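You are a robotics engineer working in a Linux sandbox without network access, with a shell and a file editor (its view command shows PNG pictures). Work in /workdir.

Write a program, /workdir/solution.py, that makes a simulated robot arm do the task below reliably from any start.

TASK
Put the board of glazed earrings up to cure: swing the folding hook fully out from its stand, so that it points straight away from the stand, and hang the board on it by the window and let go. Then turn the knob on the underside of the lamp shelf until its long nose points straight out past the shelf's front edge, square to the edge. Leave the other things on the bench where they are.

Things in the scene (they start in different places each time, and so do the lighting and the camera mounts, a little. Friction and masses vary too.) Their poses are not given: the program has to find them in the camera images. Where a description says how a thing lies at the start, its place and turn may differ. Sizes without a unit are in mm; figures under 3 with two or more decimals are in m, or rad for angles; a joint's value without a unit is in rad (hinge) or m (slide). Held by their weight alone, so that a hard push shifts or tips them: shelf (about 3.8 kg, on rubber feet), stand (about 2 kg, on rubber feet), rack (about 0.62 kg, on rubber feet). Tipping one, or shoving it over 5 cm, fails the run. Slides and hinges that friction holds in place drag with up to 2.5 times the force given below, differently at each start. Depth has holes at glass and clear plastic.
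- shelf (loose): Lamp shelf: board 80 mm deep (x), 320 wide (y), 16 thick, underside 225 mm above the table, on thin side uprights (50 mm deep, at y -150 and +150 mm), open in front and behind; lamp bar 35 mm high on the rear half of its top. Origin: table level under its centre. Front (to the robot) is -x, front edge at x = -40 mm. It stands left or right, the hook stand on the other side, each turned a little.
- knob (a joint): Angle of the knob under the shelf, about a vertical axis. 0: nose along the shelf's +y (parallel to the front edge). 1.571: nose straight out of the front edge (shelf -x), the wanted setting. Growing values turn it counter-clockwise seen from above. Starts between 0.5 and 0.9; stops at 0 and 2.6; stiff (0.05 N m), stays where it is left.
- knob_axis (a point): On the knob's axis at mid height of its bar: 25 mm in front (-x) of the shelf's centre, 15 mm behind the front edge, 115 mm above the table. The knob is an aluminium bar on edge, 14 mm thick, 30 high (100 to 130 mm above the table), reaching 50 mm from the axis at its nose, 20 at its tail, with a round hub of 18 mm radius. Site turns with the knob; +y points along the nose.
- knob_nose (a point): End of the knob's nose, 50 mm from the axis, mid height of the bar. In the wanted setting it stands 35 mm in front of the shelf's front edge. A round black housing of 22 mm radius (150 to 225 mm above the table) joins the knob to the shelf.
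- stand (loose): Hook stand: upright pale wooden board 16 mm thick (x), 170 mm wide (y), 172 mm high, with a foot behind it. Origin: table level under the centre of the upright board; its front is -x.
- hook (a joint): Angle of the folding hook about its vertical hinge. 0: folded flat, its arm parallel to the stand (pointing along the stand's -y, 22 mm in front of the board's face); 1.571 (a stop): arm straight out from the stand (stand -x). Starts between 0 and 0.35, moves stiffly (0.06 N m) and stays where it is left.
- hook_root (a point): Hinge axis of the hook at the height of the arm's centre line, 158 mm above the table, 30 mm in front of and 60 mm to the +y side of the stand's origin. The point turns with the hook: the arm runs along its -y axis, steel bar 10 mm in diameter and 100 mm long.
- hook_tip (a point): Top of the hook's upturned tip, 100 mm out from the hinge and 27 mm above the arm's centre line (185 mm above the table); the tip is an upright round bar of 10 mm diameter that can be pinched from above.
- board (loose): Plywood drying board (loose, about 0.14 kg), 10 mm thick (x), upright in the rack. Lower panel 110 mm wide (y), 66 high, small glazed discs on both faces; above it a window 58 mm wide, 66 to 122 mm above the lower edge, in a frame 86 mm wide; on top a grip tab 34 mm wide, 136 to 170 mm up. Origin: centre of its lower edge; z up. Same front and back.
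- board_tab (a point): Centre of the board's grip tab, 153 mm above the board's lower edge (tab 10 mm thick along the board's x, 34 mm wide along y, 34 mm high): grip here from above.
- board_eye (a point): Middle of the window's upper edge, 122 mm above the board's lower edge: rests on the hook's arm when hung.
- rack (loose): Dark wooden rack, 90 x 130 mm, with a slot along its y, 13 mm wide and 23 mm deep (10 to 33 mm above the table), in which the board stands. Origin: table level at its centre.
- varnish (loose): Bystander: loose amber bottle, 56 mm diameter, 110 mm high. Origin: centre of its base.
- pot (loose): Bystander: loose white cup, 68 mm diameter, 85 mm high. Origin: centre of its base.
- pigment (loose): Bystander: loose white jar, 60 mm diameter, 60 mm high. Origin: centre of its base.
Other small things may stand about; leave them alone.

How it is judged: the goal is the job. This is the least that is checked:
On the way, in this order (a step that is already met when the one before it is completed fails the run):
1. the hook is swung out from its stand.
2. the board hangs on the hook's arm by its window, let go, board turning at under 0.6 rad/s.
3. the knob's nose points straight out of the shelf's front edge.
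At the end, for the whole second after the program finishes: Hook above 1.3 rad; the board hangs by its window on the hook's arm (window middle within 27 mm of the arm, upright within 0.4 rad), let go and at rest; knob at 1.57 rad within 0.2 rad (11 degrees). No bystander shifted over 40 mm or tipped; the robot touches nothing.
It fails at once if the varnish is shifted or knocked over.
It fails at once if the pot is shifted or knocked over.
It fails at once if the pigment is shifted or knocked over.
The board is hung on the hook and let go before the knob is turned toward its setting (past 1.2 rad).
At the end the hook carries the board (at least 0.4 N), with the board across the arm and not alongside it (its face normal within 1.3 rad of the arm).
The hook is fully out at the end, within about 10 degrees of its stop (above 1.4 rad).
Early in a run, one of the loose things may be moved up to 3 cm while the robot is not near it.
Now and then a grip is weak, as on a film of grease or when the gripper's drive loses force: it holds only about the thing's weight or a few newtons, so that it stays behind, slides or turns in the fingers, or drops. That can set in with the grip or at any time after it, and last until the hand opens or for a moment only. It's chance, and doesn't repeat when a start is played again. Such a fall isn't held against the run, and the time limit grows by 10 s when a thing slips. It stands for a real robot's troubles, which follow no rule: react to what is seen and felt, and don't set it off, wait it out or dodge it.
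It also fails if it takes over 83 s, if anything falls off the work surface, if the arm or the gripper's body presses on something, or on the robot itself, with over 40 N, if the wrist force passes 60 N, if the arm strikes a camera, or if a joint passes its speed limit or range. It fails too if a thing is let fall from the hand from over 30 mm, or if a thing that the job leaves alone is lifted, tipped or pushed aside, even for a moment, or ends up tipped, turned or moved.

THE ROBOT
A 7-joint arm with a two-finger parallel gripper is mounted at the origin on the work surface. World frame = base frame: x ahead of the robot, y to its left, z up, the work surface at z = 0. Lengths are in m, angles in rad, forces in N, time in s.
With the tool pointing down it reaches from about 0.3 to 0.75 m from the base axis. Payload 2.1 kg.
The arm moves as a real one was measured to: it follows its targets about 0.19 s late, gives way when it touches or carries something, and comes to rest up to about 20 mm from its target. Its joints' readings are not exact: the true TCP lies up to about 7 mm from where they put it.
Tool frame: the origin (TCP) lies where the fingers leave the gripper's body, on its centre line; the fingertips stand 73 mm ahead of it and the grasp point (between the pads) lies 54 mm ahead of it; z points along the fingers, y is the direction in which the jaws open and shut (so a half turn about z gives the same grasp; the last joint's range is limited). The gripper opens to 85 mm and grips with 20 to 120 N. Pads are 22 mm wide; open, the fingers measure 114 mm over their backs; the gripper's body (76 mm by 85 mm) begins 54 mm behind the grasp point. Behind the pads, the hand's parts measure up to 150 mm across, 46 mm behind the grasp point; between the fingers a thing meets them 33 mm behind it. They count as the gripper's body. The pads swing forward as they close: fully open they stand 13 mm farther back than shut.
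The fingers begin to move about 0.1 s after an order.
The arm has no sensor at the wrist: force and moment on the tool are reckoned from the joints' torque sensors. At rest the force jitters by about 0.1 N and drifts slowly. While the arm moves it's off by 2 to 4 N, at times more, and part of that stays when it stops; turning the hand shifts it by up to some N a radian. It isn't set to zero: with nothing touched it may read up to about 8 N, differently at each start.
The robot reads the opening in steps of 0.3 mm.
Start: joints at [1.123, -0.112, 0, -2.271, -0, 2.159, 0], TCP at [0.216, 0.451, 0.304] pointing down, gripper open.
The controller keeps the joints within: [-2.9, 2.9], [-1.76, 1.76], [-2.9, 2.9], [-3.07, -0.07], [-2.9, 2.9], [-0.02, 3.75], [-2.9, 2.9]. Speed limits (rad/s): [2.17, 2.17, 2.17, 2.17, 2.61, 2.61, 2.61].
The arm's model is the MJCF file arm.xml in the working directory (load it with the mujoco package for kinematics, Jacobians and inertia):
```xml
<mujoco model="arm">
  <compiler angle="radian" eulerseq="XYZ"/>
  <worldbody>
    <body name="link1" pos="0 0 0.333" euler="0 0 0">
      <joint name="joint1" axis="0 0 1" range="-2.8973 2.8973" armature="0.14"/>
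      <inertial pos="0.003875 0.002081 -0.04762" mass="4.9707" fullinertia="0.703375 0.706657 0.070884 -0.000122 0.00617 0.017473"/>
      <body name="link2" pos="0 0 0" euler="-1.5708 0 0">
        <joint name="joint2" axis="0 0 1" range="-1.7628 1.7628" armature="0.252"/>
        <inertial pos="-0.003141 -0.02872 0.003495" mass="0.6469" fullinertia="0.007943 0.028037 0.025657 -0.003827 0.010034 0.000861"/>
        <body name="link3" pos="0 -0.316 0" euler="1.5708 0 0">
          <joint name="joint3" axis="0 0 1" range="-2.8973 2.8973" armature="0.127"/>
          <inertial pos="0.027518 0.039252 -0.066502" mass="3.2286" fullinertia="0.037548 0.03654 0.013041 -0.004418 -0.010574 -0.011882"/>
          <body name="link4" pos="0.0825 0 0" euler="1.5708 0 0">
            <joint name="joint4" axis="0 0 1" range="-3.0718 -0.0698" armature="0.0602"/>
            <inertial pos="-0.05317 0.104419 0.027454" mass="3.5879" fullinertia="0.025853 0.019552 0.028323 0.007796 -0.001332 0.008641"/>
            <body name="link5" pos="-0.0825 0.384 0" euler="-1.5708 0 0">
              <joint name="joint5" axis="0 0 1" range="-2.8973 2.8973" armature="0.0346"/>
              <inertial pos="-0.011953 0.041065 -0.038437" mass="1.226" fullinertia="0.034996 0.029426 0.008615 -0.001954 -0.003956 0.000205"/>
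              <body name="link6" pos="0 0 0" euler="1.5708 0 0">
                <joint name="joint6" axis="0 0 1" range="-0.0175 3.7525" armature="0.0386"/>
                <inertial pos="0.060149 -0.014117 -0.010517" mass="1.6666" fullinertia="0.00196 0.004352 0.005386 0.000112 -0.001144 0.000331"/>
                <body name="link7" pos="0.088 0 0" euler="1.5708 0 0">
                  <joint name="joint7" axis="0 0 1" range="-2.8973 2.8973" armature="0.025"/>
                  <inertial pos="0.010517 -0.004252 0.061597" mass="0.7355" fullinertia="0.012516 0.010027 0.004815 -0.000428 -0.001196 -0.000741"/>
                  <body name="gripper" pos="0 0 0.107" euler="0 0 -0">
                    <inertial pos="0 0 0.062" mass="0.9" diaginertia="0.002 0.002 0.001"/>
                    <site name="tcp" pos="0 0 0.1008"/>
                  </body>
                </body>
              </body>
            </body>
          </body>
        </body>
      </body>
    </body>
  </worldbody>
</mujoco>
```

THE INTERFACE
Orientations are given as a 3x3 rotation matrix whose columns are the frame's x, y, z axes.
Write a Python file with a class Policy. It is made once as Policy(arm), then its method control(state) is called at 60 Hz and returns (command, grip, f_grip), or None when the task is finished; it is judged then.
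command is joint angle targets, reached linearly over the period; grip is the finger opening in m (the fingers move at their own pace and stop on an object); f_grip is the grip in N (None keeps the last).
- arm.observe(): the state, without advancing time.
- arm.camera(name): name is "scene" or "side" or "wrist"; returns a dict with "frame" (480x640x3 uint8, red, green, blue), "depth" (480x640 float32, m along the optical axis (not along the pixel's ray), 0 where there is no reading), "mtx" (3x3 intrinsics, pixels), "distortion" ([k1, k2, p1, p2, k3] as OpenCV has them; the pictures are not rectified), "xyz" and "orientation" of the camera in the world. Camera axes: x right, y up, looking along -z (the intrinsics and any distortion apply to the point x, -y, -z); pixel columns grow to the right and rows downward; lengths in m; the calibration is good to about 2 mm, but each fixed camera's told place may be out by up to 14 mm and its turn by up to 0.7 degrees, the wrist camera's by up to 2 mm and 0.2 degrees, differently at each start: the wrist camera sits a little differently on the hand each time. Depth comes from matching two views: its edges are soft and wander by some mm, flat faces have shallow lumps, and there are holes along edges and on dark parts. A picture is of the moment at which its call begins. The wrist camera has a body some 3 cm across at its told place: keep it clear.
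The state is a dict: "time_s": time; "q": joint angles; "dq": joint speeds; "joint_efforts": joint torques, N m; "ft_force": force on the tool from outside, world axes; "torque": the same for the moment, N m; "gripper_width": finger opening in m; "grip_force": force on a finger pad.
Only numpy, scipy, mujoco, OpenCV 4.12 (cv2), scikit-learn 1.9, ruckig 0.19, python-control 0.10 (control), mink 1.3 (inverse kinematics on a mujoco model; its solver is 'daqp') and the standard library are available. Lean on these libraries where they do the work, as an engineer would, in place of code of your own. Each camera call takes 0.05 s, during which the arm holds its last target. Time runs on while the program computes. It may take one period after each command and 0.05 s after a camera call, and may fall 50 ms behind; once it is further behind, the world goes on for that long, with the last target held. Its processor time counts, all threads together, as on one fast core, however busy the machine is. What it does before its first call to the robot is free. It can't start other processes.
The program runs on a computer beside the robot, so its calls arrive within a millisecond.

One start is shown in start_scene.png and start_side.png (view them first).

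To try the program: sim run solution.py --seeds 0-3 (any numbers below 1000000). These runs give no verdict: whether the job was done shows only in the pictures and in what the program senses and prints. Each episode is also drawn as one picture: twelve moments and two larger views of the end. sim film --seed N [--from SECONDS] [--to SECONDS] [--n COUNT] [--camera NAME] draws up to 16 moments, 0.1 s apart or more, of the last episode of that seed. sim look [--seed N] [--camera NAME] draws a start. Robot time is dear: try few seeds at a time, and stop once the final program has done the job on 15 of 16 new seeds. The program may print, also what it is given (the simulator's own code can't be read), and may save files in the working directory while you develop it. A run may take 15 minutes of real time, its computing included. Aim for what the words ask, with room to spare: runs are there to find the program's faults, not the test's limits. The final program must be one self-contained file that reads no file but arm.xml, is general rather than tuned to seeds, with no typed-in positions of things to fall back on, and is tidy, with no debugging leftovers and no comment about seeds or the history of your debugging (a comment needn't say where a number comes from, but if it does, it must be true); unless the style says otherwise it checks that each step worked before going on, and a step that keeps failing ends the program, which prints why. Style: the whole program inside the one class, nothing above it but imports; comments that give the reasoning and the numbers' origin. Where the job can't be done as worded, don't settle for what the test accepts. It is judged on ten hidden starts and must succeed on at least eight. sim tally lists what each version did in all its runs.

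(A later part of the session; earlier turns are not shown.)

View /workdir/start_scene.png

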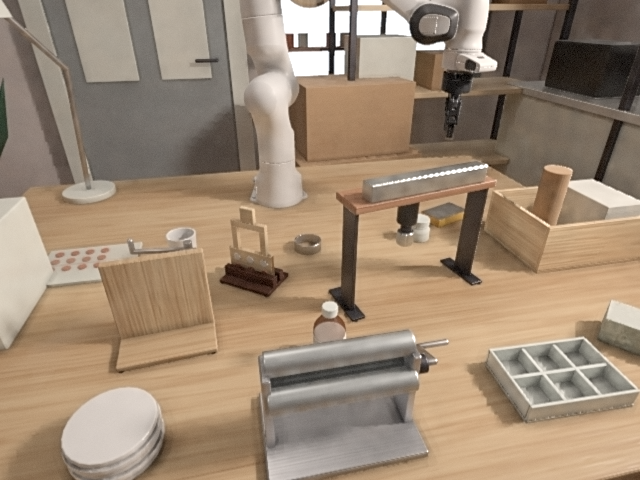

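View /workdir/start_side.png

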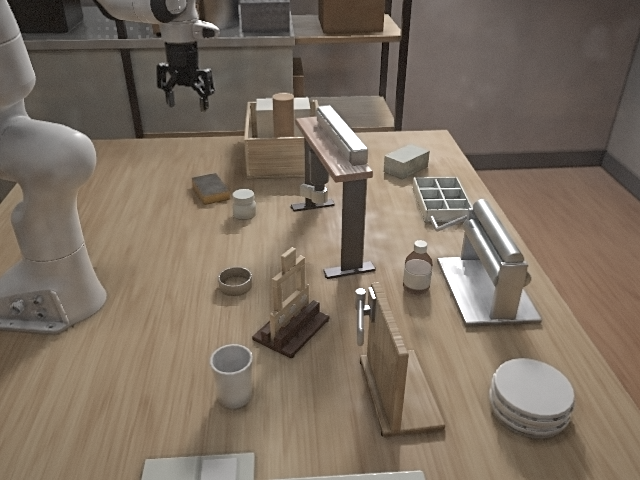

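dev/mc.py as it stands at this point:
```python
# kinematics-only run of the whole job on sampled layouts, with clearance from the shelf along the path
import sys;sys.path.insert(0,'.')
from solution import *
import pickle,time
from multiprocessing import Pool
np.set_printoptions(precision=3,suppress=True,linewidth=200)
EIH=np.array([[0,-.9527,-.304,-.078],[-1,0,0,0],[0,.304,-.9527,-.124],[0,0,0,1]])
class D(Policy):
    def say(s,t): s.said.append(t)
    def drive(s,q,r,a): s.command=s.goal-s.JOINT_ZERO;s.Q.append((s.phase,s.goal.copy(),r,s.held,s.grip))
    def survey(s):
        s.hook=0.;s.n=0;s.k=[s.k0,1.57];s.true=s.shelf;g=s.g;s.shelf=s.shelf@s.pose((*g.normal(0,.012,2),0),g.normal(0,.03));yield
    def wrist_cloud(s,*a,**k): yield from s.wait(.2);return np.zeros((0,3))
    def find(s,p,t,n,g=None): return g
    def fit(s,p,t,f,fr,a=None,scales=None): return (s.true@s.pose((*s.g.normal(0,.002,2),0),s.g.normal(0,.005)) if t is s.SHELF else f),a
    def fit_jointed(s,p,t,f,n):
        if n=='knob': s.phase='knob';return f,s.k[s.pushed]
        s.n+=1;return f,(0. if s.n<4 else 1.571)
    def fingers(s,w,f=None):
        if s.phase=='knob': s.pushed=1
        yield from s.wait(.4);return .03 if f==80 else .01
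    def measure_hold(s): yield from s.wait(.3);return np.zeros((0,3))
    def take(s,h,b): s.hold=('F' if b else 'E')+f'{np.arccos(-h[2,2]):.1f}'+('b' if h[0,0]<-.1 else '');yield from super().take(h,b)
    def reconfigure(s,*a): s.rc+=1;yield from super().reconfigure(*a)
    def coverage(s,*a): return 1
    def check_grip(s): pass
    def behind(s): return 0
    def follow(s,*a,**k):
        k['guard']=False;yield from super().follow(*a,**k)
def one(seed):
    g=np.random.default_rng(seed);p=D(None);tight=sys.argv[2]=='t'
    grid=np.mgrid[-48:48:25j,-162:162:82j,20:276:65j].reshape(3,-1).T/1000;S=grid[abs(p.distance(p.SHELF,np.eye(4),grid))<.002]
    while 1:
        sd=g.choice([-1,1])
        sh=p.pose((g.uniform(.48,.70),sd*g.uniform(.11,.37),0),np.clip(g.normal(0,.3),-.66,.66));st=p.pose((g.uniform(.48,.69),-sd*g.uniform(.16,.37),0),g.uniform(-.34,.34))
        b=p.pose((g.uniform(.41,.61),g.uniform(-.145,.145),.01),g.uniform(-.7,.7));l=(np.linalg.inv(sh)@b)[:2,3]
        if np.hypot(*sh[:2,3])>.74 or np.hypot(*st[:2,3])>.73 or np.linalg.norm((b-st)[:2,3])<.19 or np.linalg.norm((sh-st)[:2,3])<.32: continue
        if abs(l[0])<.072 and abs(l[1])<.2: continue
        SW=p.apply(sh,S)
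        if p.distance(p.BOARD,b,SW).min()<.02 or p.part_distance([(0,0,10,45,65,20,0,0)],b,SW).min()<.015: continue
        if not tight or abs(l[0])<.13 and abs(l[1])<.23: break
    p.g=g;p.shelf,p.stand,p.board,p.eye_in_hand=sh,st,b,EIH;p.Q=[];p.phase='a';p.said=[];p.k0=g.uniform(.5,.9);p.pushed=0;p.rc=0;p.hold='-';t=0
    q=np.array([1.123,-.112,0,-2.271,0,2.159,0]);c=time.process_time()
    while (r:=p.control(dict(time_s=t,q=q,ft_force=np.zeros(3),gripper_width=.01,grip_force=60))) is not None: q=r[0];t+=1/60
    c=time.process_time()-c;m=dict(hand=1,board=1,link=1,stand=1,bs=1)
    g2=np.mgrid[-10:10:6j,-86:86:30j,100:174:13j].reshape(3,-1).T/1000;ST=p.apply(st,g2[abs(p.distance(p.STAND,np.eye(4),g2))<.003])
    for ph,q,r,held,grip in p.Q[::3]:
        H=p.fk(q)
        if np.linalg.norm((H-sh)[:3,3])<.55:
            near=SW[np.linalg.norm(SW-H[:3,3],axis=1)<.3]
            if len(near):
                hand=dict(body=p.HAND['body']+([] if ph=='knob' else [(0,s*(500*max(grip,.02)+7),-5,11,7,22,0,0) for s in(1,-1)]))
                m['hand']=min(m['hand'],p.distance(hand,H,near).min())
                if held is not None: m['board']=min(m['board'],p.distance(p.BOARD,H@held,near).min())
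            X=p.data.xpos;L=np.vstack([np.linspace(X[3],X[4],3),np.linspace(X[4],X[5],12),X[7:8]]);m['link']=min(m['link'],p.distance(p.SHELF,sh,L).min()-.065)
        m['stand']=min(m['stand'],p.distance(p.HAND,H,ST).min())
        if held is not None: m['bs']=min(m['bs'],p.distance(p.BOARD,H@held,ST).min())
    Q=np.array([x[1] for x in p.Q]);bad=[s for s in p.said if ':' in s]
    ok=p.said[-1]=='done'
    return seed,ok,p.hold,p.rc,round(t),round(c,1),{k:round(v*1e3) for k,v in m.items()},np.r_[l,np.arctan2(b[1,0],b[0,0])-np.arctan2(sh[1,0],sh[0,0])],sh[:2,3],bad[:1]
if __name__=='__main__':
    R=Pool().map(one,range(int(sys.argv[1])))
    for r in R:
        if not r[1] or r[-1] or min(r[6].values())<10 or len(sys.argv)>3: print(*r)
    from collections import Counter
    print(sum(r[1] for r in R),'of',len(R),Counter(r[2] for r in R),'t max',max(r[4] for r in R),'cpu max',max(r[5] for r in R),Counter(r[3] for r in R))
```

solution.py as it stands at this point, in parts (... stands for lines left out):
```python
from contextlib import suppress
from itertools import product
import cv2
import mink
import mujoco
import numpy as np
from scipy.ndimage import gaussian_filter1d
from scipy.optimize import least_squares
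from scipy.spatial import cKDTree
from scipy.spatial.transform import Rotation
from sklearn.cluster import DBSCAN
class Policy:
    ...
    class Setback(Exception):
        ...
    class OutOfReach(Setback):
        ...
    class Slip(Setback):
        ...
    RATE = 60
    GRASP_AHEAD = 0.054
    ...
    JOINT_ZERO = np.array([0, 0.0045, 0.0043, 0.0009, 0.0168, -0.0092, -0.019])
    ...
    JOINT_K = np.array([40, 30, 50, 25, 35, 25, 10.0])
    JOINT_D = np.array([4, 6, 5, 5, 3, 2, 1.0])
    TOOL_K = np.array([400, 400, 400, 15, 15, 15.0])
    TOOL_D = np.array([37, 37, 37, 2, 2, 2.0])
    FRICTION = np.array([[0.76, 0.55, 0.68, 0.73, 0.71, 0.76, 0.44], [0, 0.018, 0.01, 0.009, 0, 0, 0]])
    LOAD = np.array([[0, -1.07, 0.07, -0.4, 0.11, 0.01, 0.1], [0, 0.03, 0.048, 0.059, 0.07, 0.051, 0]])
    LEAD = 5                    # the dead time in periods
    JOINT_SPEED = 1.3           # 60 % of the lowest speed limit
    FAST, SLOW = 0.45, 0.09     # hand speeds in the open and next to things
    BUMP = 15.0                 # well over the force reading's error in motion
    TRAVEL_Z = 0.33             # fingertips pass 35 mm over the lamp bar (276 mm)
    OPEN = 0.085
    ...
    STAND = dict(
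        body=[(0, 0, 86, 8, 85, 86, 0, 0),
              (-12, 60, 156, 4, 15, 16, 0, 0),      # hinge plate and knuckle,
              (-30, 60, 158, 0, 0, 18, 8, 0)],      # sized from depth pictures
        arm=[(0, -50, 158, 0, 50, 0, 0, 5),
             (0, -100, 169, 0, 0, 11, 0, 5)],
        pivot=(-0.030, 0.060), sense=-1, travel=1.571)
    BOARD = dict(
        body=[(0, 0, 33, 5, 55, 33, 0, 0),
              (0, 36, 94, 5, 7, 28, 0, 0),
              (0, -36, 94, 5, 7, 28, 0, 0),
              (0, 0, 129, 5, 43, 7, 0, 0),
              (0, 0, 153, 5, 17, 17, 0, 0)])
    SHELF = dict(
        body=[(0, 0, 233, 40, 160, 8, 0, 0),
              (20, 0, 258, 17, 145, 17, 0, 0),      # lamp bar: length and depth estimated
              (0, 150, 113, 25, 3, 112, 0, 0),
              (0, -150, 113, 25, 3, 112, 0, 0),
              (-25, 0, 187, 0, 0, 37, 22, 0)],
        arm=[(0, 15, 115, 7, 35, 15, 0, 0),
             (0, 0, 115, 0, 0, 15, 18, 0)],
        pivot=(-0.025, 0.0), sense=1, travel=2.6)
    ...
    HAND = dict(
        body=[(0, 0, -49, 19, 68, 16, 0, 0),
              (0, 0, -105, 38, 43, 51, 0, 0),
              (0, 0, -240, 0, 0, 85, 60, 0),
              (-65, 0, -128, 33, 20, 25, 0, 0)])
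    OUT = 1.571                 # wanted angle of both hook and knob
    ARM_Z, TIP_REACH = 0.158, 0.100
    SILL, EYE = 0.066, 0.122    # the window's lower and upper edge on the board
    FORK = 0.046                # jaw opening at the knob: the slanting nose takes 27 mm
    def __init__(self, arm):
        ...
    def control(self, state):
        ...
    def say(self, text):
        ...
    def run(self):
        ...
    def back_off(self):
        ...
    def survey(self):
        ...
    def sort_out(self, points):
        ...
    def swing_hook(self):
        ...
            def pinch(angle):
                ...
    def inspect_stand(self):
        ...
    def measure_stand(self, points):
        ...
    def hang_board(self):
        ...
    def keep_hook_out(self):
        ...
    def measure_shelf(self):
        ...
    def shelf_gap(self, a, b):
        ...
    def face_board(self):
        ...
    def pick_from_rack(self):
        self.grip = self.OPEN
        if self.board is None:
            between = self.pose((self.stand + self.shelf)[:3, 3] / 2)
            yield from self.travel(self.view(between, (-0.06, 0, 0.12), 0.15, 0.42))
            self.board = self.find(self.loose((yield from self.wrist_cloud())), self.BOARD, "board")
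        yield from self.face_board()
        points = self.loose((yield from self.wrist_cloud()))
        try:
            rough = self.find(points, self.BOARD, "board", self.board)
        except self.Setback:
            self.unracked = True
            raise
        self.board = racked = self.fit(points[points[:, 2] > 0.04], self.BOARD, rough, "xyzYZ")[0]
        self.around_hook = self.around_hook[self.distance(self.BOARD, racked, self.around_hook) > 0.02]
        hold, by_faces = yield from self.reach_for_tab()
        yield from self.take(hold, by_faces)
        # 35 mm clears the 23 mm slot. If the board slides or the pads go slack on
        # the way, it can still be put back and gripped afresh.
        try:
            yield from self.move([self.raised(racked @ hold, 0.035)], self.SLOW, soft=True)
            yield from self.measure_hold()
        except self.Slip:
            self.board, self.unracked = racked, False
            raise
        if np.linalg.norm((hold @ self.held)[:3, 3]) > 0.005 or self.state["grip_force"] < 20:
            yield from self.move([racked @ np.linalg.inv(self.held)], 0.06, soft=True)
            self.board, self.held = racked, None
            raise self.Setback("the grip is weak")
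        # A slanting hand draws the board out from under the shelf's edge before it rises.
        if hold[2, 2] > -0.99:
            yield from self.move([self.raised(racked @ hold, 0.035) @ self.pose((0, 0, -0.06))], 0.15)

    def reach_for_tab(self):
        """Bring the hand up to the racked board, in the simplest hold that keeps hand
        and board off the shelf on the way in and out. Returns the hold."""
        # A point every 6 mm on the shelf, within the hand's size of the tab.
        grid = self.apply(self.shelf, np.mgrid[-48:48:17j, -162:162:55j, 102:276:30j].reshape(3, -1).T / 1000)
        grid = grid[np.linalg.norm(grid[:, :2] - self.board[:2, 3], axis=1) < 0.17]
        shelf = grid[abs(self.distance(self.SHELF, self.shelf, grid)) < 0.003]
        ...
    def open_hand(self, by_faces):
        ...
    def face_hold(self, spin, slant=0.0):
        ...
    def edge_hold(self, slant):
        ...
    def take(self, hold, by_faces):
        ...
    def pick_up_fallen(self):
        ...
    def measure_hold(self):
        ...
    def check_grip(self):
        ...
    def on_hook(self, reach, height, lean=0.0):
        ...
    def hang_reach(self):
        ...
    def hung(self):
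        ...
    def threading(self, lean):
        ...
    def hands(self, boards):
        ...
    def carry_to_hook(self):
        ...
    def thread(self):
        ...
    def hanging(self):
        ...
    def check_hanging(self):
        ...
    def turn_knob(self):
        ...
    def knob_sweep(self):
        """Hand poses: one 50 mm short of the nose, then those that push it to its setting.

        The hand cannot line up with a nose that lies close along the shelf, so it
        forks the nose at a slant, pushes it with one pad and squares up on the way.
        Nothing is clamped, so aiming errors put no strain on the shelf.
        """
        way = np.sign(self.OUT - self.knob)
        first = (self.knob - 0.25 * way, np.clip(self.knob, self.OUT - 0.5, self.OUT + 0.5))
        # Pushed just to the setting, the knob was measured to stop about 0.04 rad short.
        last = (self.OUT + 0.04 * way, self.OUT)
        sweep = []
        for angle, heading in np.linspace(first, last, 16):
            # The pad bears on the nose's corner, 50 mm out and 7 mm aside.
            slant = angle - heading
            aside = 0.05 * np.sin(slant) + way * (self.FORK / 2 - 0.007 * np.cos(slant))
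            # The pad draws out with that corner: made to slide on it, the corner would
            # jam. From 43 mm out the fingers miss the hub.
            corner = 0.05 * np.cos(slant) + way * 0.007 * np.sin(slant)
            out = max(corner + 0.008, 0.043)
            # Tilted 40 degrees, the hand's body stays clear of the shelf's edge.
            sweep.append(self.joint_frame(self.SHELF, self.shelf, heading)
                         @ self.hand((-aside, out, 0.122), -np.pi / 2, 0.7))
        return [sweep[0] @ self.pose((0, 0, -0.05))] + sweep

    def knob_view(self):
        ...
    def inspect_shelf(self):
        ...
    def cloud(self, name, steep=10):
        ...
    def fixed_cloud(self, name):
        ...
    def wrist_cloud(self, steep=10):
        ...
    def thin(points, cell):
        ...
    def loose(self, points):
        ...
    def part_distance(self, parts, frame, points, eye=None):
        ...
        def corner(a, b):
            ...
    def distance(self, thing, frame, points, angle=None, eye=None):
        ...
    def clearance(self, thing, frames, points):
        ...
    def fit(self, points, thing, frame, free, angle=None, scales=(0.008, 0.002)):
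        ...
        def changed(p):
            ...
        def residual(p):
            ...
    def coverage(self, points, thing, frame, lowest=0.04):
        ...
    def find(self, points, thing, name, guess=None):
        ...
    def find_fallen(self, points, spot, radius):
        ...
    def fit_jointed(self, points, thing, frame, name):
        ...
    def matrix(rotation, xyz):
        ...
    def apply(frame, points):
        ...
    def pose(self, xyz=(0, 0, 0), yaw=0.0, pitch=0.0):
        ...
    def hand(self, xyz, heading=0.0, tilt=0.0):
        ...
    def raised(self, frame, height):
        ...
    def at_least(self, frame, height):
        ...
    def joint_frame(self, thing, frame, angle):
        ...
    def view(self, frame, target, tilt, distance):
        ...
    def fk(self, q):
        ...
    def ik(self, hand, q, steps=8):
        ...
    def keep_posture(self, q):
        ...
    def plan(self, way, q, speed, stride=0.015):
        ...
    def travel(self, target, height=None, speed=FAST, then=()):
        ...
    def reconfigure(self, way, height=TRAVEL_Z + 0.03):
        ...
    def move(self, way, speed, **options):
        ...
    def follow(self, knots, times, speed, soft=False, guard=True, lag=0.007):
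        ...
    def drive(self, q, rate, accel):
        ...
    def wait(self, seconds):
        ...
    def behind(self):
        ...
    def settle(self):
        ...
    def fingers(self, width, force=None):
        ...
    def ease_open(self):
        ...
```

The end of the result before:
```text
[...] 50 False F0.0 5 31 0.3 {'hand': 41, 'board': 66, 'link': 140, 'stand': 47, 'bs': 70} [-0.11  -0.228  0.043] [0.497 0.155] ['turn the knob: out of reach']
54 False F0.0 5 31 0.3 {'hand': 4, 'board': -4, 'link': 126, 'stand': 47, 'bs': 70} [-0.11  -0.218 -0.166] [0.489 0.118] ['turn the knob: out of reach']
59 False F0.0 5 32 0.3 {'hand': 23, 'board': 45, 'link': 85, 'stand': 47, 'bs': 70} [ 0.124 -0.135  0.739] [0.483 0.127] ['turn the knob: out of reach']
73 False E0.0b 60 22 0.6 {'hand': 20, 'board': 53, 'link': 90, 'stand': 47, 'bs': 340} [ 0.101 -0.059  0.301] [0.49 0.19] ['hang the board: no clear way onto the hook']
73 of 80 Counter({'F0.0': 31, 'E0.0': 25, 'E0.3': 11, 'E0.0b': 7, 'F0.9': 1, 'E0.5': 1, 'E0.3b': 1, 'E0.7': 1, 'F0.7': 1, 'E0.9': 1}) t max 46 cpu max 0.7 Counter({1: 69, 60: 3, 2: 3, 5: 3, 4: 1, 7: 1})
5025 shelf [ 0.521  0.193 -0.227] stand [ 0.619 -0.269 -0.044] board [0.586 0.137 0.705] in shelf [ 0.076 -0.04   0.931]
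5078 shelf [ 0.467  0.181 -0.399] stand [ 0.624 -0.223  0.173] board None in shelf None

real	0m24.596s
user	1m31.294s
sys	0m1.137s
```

```bash
cd /workdir && cat > dev/mc1.py <<'E'
import sys,traceback;sys.path.insert(0,'dev')
import mc
from mc import *
seed=int(sys.argv[1])
o=D.plan;P=[]
def plan(s,way,q,*a):
    try: return o(s,way,q,*a)
    except s.OutOfReach:
        if len(P)<int(sys.argv[3]): P.append(1);print('  OOR',[f.name for f in traceback.extract_stack()[-4:-1]],q,len(way),way[0][:3,3],s.config.q)
        raise
D.plan=plan
of=D.follow
def follow(s,k,t,*a,**kw):
    print(f"{s.state['time_s']:.1f}",[f.name for f in traceback.extract_stack()[-4:-1]],s.fk(k[-1])[:3,3],k[-1]);yield from of(s,k,t,*a,**kw)
D.follow=follow
print(one(seed))
E
python dev/mc1.py 73 t 3 | head -30; python dev/mc1.py 54 t 8 | head -50
```

```text
0.0 ['swing_hook', 'inspect_stand', 'travel'] [ 0.546 -0.305  0.29 ] [-0.53   0.131 -0.    -1.904  0.078  2.17  -0.482]
3.0 ['run', 'swing_hook', 'move'] [ 0.604 -0.371  0.233] [-0.548  0.542 -0.003 -1.409  0.002  1.952 -0.463]
4.2 ['run', 'swing_hook', 'move'] [ 0.604 -0.371  0.188] [-0.55   0.578 -0.    -1.469  0.     2.047 -0.463]
5.8 ['run', 'swing_hook', 'move'] [ 0.514 -0.259  0.188] [-0.467  0.181 -0.001 -2.075  0.     2.256  1.221]
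8.9 ['run', 'swing_hook', 'move'] [ 0.513 -0.262  0.238] [-0.472  0.122 -0.    -2.016  0.     2.138  1.186]
9.8 ['swing_hook', 'inspect_stand', 'travel'] [ 0.546 -0.305  0.29 ] [-0.532  0.131  0.002 -1.904  0.077  2.17  -0.482]
12.0 ['run', 'measure_shelf', 'travel'] [0.383 0.163 0.395] [ 0.424 -0.711  0.034 -2.527 -0.12   2.14   0.415]
14.1 ['pick_from_rack', 'face_board', 'travel'] [0.662 0.138 0.321] [ 0.102  0.622  0.131 -1.031 -0.013  1.459 -2.817]
17.5 ['pick_from_rack', 'reach_for_tab', 'travel'] [0.605 0.148 0.229] [-0.865  0.825  1.409 -1.784 -0.85   1.833 -2.817]
19.6 ['take', 'take', 'move'] [0.605 0.148 0.169] [-0.809  0.806  1.262 -1.846 -0.85   1.981 -2.817]
21.1 ['hang_board', 'pick_from_rack', 'move'] [0.605 0.148 0.204] [-0.847  0.816  1.351 -1.814 -0.85   1.895 -2.817]
  OOR ['thread', 'carry_to_hook', 'travel'] [-0.847  0.816  1.351 -1.814 -0.85   1.895 -2.817] 3 [0.605 0.148 0.479] [-0.588  1.     1.899 -1.128 -1.137  1.076 -2.817]
  OOR ['travel', 'reconfigure', 'reconfigure'] [-0.847  0.816  1.351 -1.814 -0.85   1.895 -2.817] 1 [0.605 0.148 0.479] [-0.588  1.     1.899 -1.128 -1.137  1.076 -2.817]
  OOR ['thread', 'carry_to_hook', 'travel'] [-0.847  0.816  1.351 -1.814 -0.85   1.895 -2.817] 3 [0.605 0.148 0.479] [-0.588  1.     1.899 -1.128 -1.137  1.076 -2.817]
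(73, False, 'E0.0b', 60, 22, 0.8, {'hand': 20, 'board': 53, 'link': 90, 'stand': 47, 'bs': 340}, array([ 0.101, -0.059,  0.301]), array([0.49, 0.19]), ['hang the board: no clear way onto the hook'])
0.0 ['swing_hook', 'inspect_stand', 'travel'] [ 0.529 -0.148  0.29 ] [-0.271 -0.103 -0.001 -2.196 -0.006  2.243  0.034]
2.7 ['run', 'swing_hook', 'move'] [ 0.572 -0.225  0.233] [-0.37   0.237 -0.004 -1.872  0.001  2.109 -0.073]
3.8 ['run', 'swing_hook', 'move'] [ 0.572 -0.225  0.188] [-0.374  0.288 -0.    -1.921  0.     2.21  -0.072]
5.4 ['run', 'swing_hook', 'move'] [ 0.507 -0.097  0.188] [-0.19   0.02   0.002 -2.29  -0.     2.309  1.715]
8.6 ['run', 'swing_hook', 'move'] [ 0.506 -0.099  0.238] [-0.193 -0.052 -0.001 -2.234 -0.     2.183  1.679]
9.4 ['swing_hook', 'inspect_stand', 'travel'] [ 0.529 -0.148  0.29 ] [-0.267 -0.103 -0.005 -2.196 -0.006  2.243  0.034]
11.6 ['run', 'measure_shelf', 'travel'] [0.375 0.086 0.395] [ 0.204 -0.841  0.021 -2.609  0.009  2.118  0.019]
13.2 ['pick_from_rack', 'face_board', 'travel'] [ 0.367 -0.123  0.321] [-0.343 -0.678 -0.022 -2.637  0.081  2.14  -0.461]
14.6 ['pick_from_rack', 'reach_for_tab', 'travel'] [ 0.431 -0.119  0.223] [-0.269 -0.232  0.    -2.476 -0.     2.243  1.239]
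16.9 ['take', 'take', 'move'] [ 0.431 -0.119  0.163] [-0.269 -0.125  0.    -2.54  -0.     2.414  1.239]
18.4 ['hang_board', 'pick_from_rack', 'move'] [ 0.431 -0.119  0.198] [-0.269 -0.192  0.    -2.506 -0.     2.314  1.239]
19.6 ['thread', 'carry_to_hook', 'travel'] [ 0.474 -0.089  0.363] [-0.186 -0.247  0.    -2.118  0.     1.871  1.687]
21.9 ['hang_board', 'thread', 'move'] [ 0.474 -0.089  0.229] [-0.186 -0.138  0.    -2.358 -0.     2.22   1.687]
23.6 ['hang_board', 'thread', 'move'] [ 0.549 -0.113  0.229] [-0.202  0.087 -0.    -2.087  0.     2.174  1.671]
25.5 ['hang_board', 'thread', 'move'] [ 0.549 -0.113  0.195] [-0.203  0.13  -0.    -2.125 -0.     2.255  1.671]
27.6 ['hang_board', 'thread', 'move'] [ 0.549 -0.113  0.255] [-0.203  0.059 -0.    -2.053 -0.     2.111  1.671]
28.6 ['hang_board', 'check_hanging', 'travel'] [ 0.5   -0.118  0.291] [-0.213 -0.295 -0.013 -2.454 -0.042  2.458  0.105]
  OOR ['turn_knob', 'reconfigure', 'reconfigure'] [ 0.969 -1.291 -0.634 -2.874 -1.013  2.161  0.71 ] 7 [0.371 0.091 0.229] [ 1.12  -1.012 -1.098 -2.92  -1.507  2.429  1.014]
  OOR ['turn_knob', 'reconfigure', 'reconfigure'] [ 0.951 -1.279 -0.624 -2.877 -0.996  2.178  0.699] 7 [0.371 0.091 0.229] [ 1.082 -0.972 -1.063 -2.92  -1.471  2.474  0.993]
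  OOR ['turn_knob', 'reconfigure', 'reconfigure'] [ 0.88  -1.234 -0.588 -2.886 -0.937  2.244  0.657] 7 [0.371 0.091 0.229] [ 1.292 -1.38  -1.242 -2.92  -1.694  2.061  1.018]
  OOR ['turn_knob', 'reconfigure', 'reconfigure'] [ 1.076 -1.367 -0.684 -2.862 -1.101  2.055  0.768] 7 [0.371 0.091 0.229] [ 1.128 -1.029 -1.103 -2.92  -1.51   2.411  1.013]
  OOR ['turn_knob', 'reconfigure', 'reconfigure'] [ 1.063 -1.357 -0.678 -2.864 -1.091  2.068  0.761] 7 [0.371 0.091 0.229] [ 1.134 -1.032 -1.109 -2.92  -1.516  2.407  1.017]
  OOR ['turn_knob', 'reconfigure', 'reconfigure'] [ 0.586 -1.104 -0.358 -2.92  -0.58   2.441  0.409] 7 [0.371 0.091 0.229] [ 1.282 -1.263 -1.253 -2.92  -1.687  2.177  1.059]
  OOR ['turn_knob', 'reconfigure', 'reconfigure'] [-0.105 -1.105  0.362 -2.92   0.58   2.441 -0.402] 7 [0.371 0.091 0.229] [-0.799 -1.269  1.255 -2.92   1.687  2.175 -1.049]
  OOR ['turn_knob', 'reconfigure', 'reconfigure'] [ 0.597 -1.11  -0.368 -2.92  -0.597  2.435  0.421] 7 [0.371 0.091 0.229] [ 1.283 -1.265 -1.253 -2.92  -1.687  2.175  1.058]
(54, False, 'F0.0', 5, 31, 0.5, {'hand': 4, 'board': -4, 'link': 126, 'stand': 47, 'bs': 70}, array([-0.11 , -0.218, -0.166]), array([0.489, 0.118]), ['turn the knob: out of reach'])
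```

```bash
cd /workdir && cat > dev/e18.py <<'E'
exec(open('dev/ed.py').read())
R('''@ self.pose((0, 0, -0.06))], 0.15)

    def reach_for_tab''','''@ self.pose((0, 0, -0.06))], 0.15)
        # Reaching in from behind takes joint 7 to its limit, where the arm cannot rise
        # far enough. The joint is eased back once the hand is above the lamp bar.
        if abs(self.goal[6]) > 2.5:
            above = self.at_least(self.fk(self.goal), self.TRAVEL_Z)
            eased = self.raised(above, 0.07) @ self.pose((-0.015, 0, 0), -0.35 * np.sign(self.goal[6]))
            yield from self.move([above, eased], 0.25)

    def reach_for_tab''')
R('''        sweep = []
        for angle''','''        # Tilted 40 degrees, the hand's body stays well clear of the shelf's edge. Close to
        # the robot the elbow cannot fold enough for that, and 26 degrees have to do.
        tilt = np.interp(np.linalg.norm(self.shelf[:2, 3]), (0.51, 0.59), (0.45, 0.7))
        sweep = []
        for angle''')
R('''            # Tilted 40 degrees, the hand's body stays clear of the shelf's edge.
''','')
R("-np.pi / 2, 0.7))","-np.pi / 2, tilt))")
W()
E
python dev/e18.py; sed -i "s/    ok=p.said\[-1\]=='done'/    ok=p.said[-1]=='done';m['q4']=(Q[:,3].min()+2.92)\/10+.005/" dev/mc.py; export OMP_NUM_THREADS=1 OPENBLAS_NUM_THREADS=1; time python dev/mc.py 240 t
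```

```text
7 True F0.0 1 40 0.2 {'hand': 15, 'board': 58, 'link': 112, 'stand': 47, 'bs': 70, 'q4': 5} [-0.126  0.229  0.585] [ 0.52  -0.126] []
12 True E0.0b 2 43 0.4 {'hand': 8, 'board': 44, 'link': 84, 'stand': 47, 'bs': 83, 'q4': 15} [ 0.089  0.174 -0.052] [ 0.522 -0.112] ['hang the board: out of reach']
20 True E0.3 1 40 0.3 {'hand': 23, 'board': 37, 'link': 120, 'stand': 47, 'bs': 83, 'q4': 5} [-0.088 -0.034  0.088] [0.582 0.154] []
22 True E0.7 1 43 0.3 {'hand': 16, 'board': 31, 'link': 88, 'stand': 47, 'bs': 83, 'q4': 5} [-0.091  0.078 -0.83 ] [ 0.614 -0.123] []
23 True E0.0b 2 45 0.3 {'hand': 5, 'board': 37, 'link': 91, 'stand': 47, 'bs': 83, 'q4': 5} [ 0.118 -0.083  0.777] [0.482 0.12 ] []
26 True F0.0 1 41 0.2 {'hand': 15, 'board': 40, 'link': 112, 'stand': 47, 'bs': 70, 'q4': 9} [-0.129 -0.06  -0.923] [0.532 0.128] []
35 True F0.0 1 42 0.2 {'hand': 8, 'board': 17, 'link': 105, 'stand': 47, 'bs': 70, 'q4': 5} [-0.11  -0.074 -1.123] [0.506 0.183] []
47 True E0.3 1 40 0.2 {'hand': 25, 'board': 43, 'link': 122, 'stand': 47, 'bs': 83, 'q4': 5} [-0.091 -0.133  0.217] [0.672 0.248] []
49 False F0.7 7 34 0.6 {'hand': 8, 'board': 15, 'link': 155, 'stand': 36, 'bs': 70, 'q4': 23} [-0.076  0.091  1.055] [ 0.49  -0.145] ['turn the knob: out of reach']
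50 False F0.0 5 31 0.3 {'hand': 41, 'board': 66, 'link': 140, 'stand': 47, 'bs': 70, 'q4': 27} [-0.11  -0.228  0.043] [0.497 0.155] ['turn the knob: out of reach']
54 False F0.0 5 31 0.3 {'hand': 4, 'board': -4, 'link': 126, 'stand': 47, 'bs': 70, 'q4': 32} [-0.11  -0.218 -0.166] [0.489 0.118] ['turn the knob: out of reach']
59 False F0.0 5 32 0.3 {'hand': 23, 'board': 45, 'link': 85, 'stand': 47, 'bs': 70, 'q4': 38} [ 0.124 -0.135  0.739] [0.483 0.127] ['turn the knob: out of reach']
64 True E0.3 1 39 0.3 {'hand': 10, 'board': 37, 'link': 103, 'stand': 47, 'bs': 72, 'q4': 5} [-0.083 -0.112 -0.11 ] [0.52  0.192] []
70 True F0.0 1 42 0.2 {'hand': 7, 'board': 48, 'link': 75, 'stand': 47, 'bs': 70, 'q4': 22} [ 0.119  0.158 -0.523] [ 0.516 -0.201] []
73 True E0.0b 2 45 0.3 {'hand': 11, 'board': 42, 'link': 90, 'stand': 47, 'bs': 83, 'q4': 5} [ 0.101 -0.059  0.301] [0.49 0.19] []
76 True F0.0 1 40 0.2 {'hand': 19, 'board': 60, 'link': 115, 'stand': 47, 'bs': 70, 'q4': 5} [-0.125 -0.192  0.419] [0.522 0.125] []
80 True E0.3b 2 44 0.3 {'hand': 10, 'board': 47, 'link': 107, 'stand': 47, 'bs': 83, 'q4': 8} [ 0.093 -0.017 -0.124] [0.484 0.12 ] []
81 True E0.3 1 39 0.2 {'hand': 16, 'board': 30, 'link': 124, 'stand': 47, 'bs': 83, 'q4': 5} [-0.1    0.082  0.761] [ 0.648 -0.187] []
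82 True E0.3 1 39 0.3 {'hand': 4, 'board': 26, 'link': 101, 'stand': 47, 'bs': 83, 'q4': 5} [-0.073 -0.052  0.196] [0.498 0.173] []
87 False E0.0b 6 37 0.5 {'hand': 21, 'board': 44, 'link': 91, 'stand': 47, 'bs': 83, 'q4': 39} [ 0.1   -0.061  0.213] [0.496 0.119] ['turn the knob: out of reach']
103 True E0.3 1 40 0.2 {'hand': 13, 'board': 21, 'link': 110, 'stand': 47, 'bs': 83, 'q4': 7} [-0.1   -0.014 -0.738] [ 0.523 -0.12 ] []
105 True E0.0b 1 42 0.2 {'hand': 13, 'board': 49, 'link': 91, 'stand': 47, 'bs': 83, 'q4': 7} [ 0.108 -0.138 -0.361] [0.499 0.179] []
108 False E0.3b 52 23 0.6 {'hand': 10, 'board': 28, 'link': 93, 'stand': 47, 'bs': 224, 'q4': 31} [ 0.089 -0.057  0.657] [0.518 0.203] ['hang the board: out of reach']
114 False E0.3 5 29 0.3 {'hand': 31, 'board': 41, 'link': 162, 'stand': 47, 'bs': 83, 'q4': 9} [-0.094  0.082  0.309] [ 0.485 -0.111] ['turn the knob: out of reach']
116 True E0.0 1 39 0.2 {'hand': 5, 'board': 55, 'link': 103, 'stand': 47, 'bs': 83, 'q4': 7} [-0.095  0.203 -0.167] [ 0.513 -0.162] []
125 True F0.0 1 42 0.2 {'hand': 2, 'board': 37, 'link': 75, 'stand': 47, 'bs': 49, 'q4': 13} [ 0.124  0.164 -0.785] [ 0.481 -0.148] []
137 True E0.0b 2 45 0.3 {'hand': 7, 'board': 48, 'link': 90, 'stand': 47, 'bs': 67, 'q4': 9} [0.103 0.125 0.293] [ 0.498 -0.118] []
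140 True F0.0 1 42 0.2 {'hand': 5, 'board': 50, 'link': 77, 'stand': 47, 'bs': 70, 'q4': 17} [ 0.105  0.223 -0.237] [ 0.497 -0.175] []
158 False E0.3b 61 25 0.6 {'hand': 18, 'board': 28, 'link': 99, 'stand': 47, 'bs': 235, 'q4': 51} [ 0.076 -0.012 -0.261] [ 0.5   -0.138] ['hang the board: no clear way onto the hook']
162 False E0.0 1 38 0.2 {'hand': 5, 'board': 45, 'link': 104, 'stand': 47, 'bs': 83, 'q4': 5} [-0.105  0.034 -0.249] [ 0.511 -0.141] ['turn the knob: out of reach']
166 True E0.3 1 40 0.3 {'hand': 7, 'board': 46, 'link': 85, 'stand': 47, 'bs': 83, 'q4': 7} [-0.097  0.047 -0.341] [ 0.519 -0.111] []
170 False E0.0b 5 35 0.3 {'hand': 35, 'board': 50, 'link': 91, 'stand': 47, 'bs': 83, 'q4': 41} [ 0.107 -0.12  -0.059] [0.497 0.122] ['turn the knob: out of reach']
172 True E0.3 1 41 0.3 {'hand': 20, 'board': 25, 'link': 117, 'stand': 47, 'bs': 83, 'q4': 9} [-0.074 -0.037  0.142] [0.576 0.169] []
173 True F0.5 1 44 0.3 {'hand': 21, 'board': 26, 'link': 119, 'stand': 41, 'bs': 70, 'q4': 7} [-0.093 -0.111 -1.038] [0.494 0.243] []
187 True F0.0 1 42 0.2 {'hand': 15, 'board': 24, 'link': 112, 'stand': 47, 'bs': 70, 'q4': 9} [-0.088 -0.219 -0.886] [0.485 0.264] []
192 False - 20 21 1.4 {'hand': 40, 'board': 1000, 'link': 214, 'stand': 47, 'bs': 1000, 'q4': 33} [ 0.081 -0.05   0.93 ] [0.514 0.152] ['hang the board: no room to take hold of the board']
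195 False E0.3b 63 22 0.7 {'hand': 12, 'board': 18, 'link': 110, 'stand': 47, 'bs': 313, 'q4': 38} [ 0.085  0.076 -0.558] [ 0.487 -0.185] ['hang the board: no clear way onto the hook']
198 True E0.3b 2 46 0.4 {'hand': 0, 'board': 41, 'link': 80, 'stand': 47, 'bs': 83, 'q4': 7} [ 0.087  0.028 -0.091] [ 0.484 -0.112] []
199 True E0.0 1 39 0.3 {'hand': 16, 'board': 52, 'link': 113, 'stand': 47, 'bs': 83, 'q4': 5} [-0.105 -0.025  0.12 ] [0.507 0.179] []
205 False E0.3b 61 26 0.9 {'hand': 27, 'board': 40, 'link': 95, 'stand': 47, 'bs': 148, 'q4': 35} [ 0.093 -0.062  0.451] [0.504 0.163] ['hang the board: no clear way onto the hook']
206 False E0.3b 49 25 0.6 {'hand': 33, 'board': 46, 'link': 110, 'stand': 47, 'bs': 235, 'q4': 39} [ 0.098 -0.103  0.436] [0.543 0.153] ['hang the board: out of reach']
209 True E0.5 2 42 0.4 {'hand': 6, 'board': 20, 'link': 123, 'stand': 47, 'bs': 83, 'q4': 5} [-0.081 -0.088  0.745] [0.57  0.147] []
212 True E0.3 1 39 0.3 {'hand': 8, 'board': 30, 'link': 105, 'stand': 47, 'bs': 83, 'q4': 5} [-0.088  0.013  0.211] [0.506 0.11 ] []
216 True F0.0 1 43 0.2 {'hand': 7, 'board': 75, 'link': 101, 'stand': 47, 'bs': 70, 'q4': 18} [ 0.122 -0.193 -0.031] [0.481 0.154] []
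217 True F0.0 1 44 0.3 {'hand': 8, 'board': 65, 'link': 92, 'stand': 47, 'bs': 70, 'q4': 16} [0.098 0.212 0.246] [ 0.484 -0.26 ] []
218 False E0.3 5 28 0.3 {'hand': 28, 'board': 40, 'link': 159, 'stand': 47, 'bs': 83, 'q4': 10} [-0.093  0.113  0.438] [ 0.5   -0.136] ['turn the knob: out of reach']
228 False E0.0 5 29 0.3 {'hand': 18, 'board': 35, 'link': 130, 'stand': 47, 'bs': 83, 'q4': 25} [-0.108 -0.042 -0.351] [0.487 0.171] ['turn the knob: out of reach']
224 of 240 Counter({'F0.0': 91, 'E0.0': 76, 'E0.3': 35, 'E0.0b': 14, 'E0.3b': 9, 'E0.5': 5, 'F0.5': 4, 'F0.9': 1, 'E0.7': 1, 'F0.7': 1, 'E0.9': 1, 'F0.3': 1, '-': 1}) t max 46 cpu max 1.4 Counter({1: 212, 2: 11, 5: 7, 61: 2, 4: 1, 7: 1, 6: 1, 8: 1, 52: 1, 20: 1, 63: 1, 49: 1})

real	1m11.691s
user	4m35.812s
sys	0m2.578s
```

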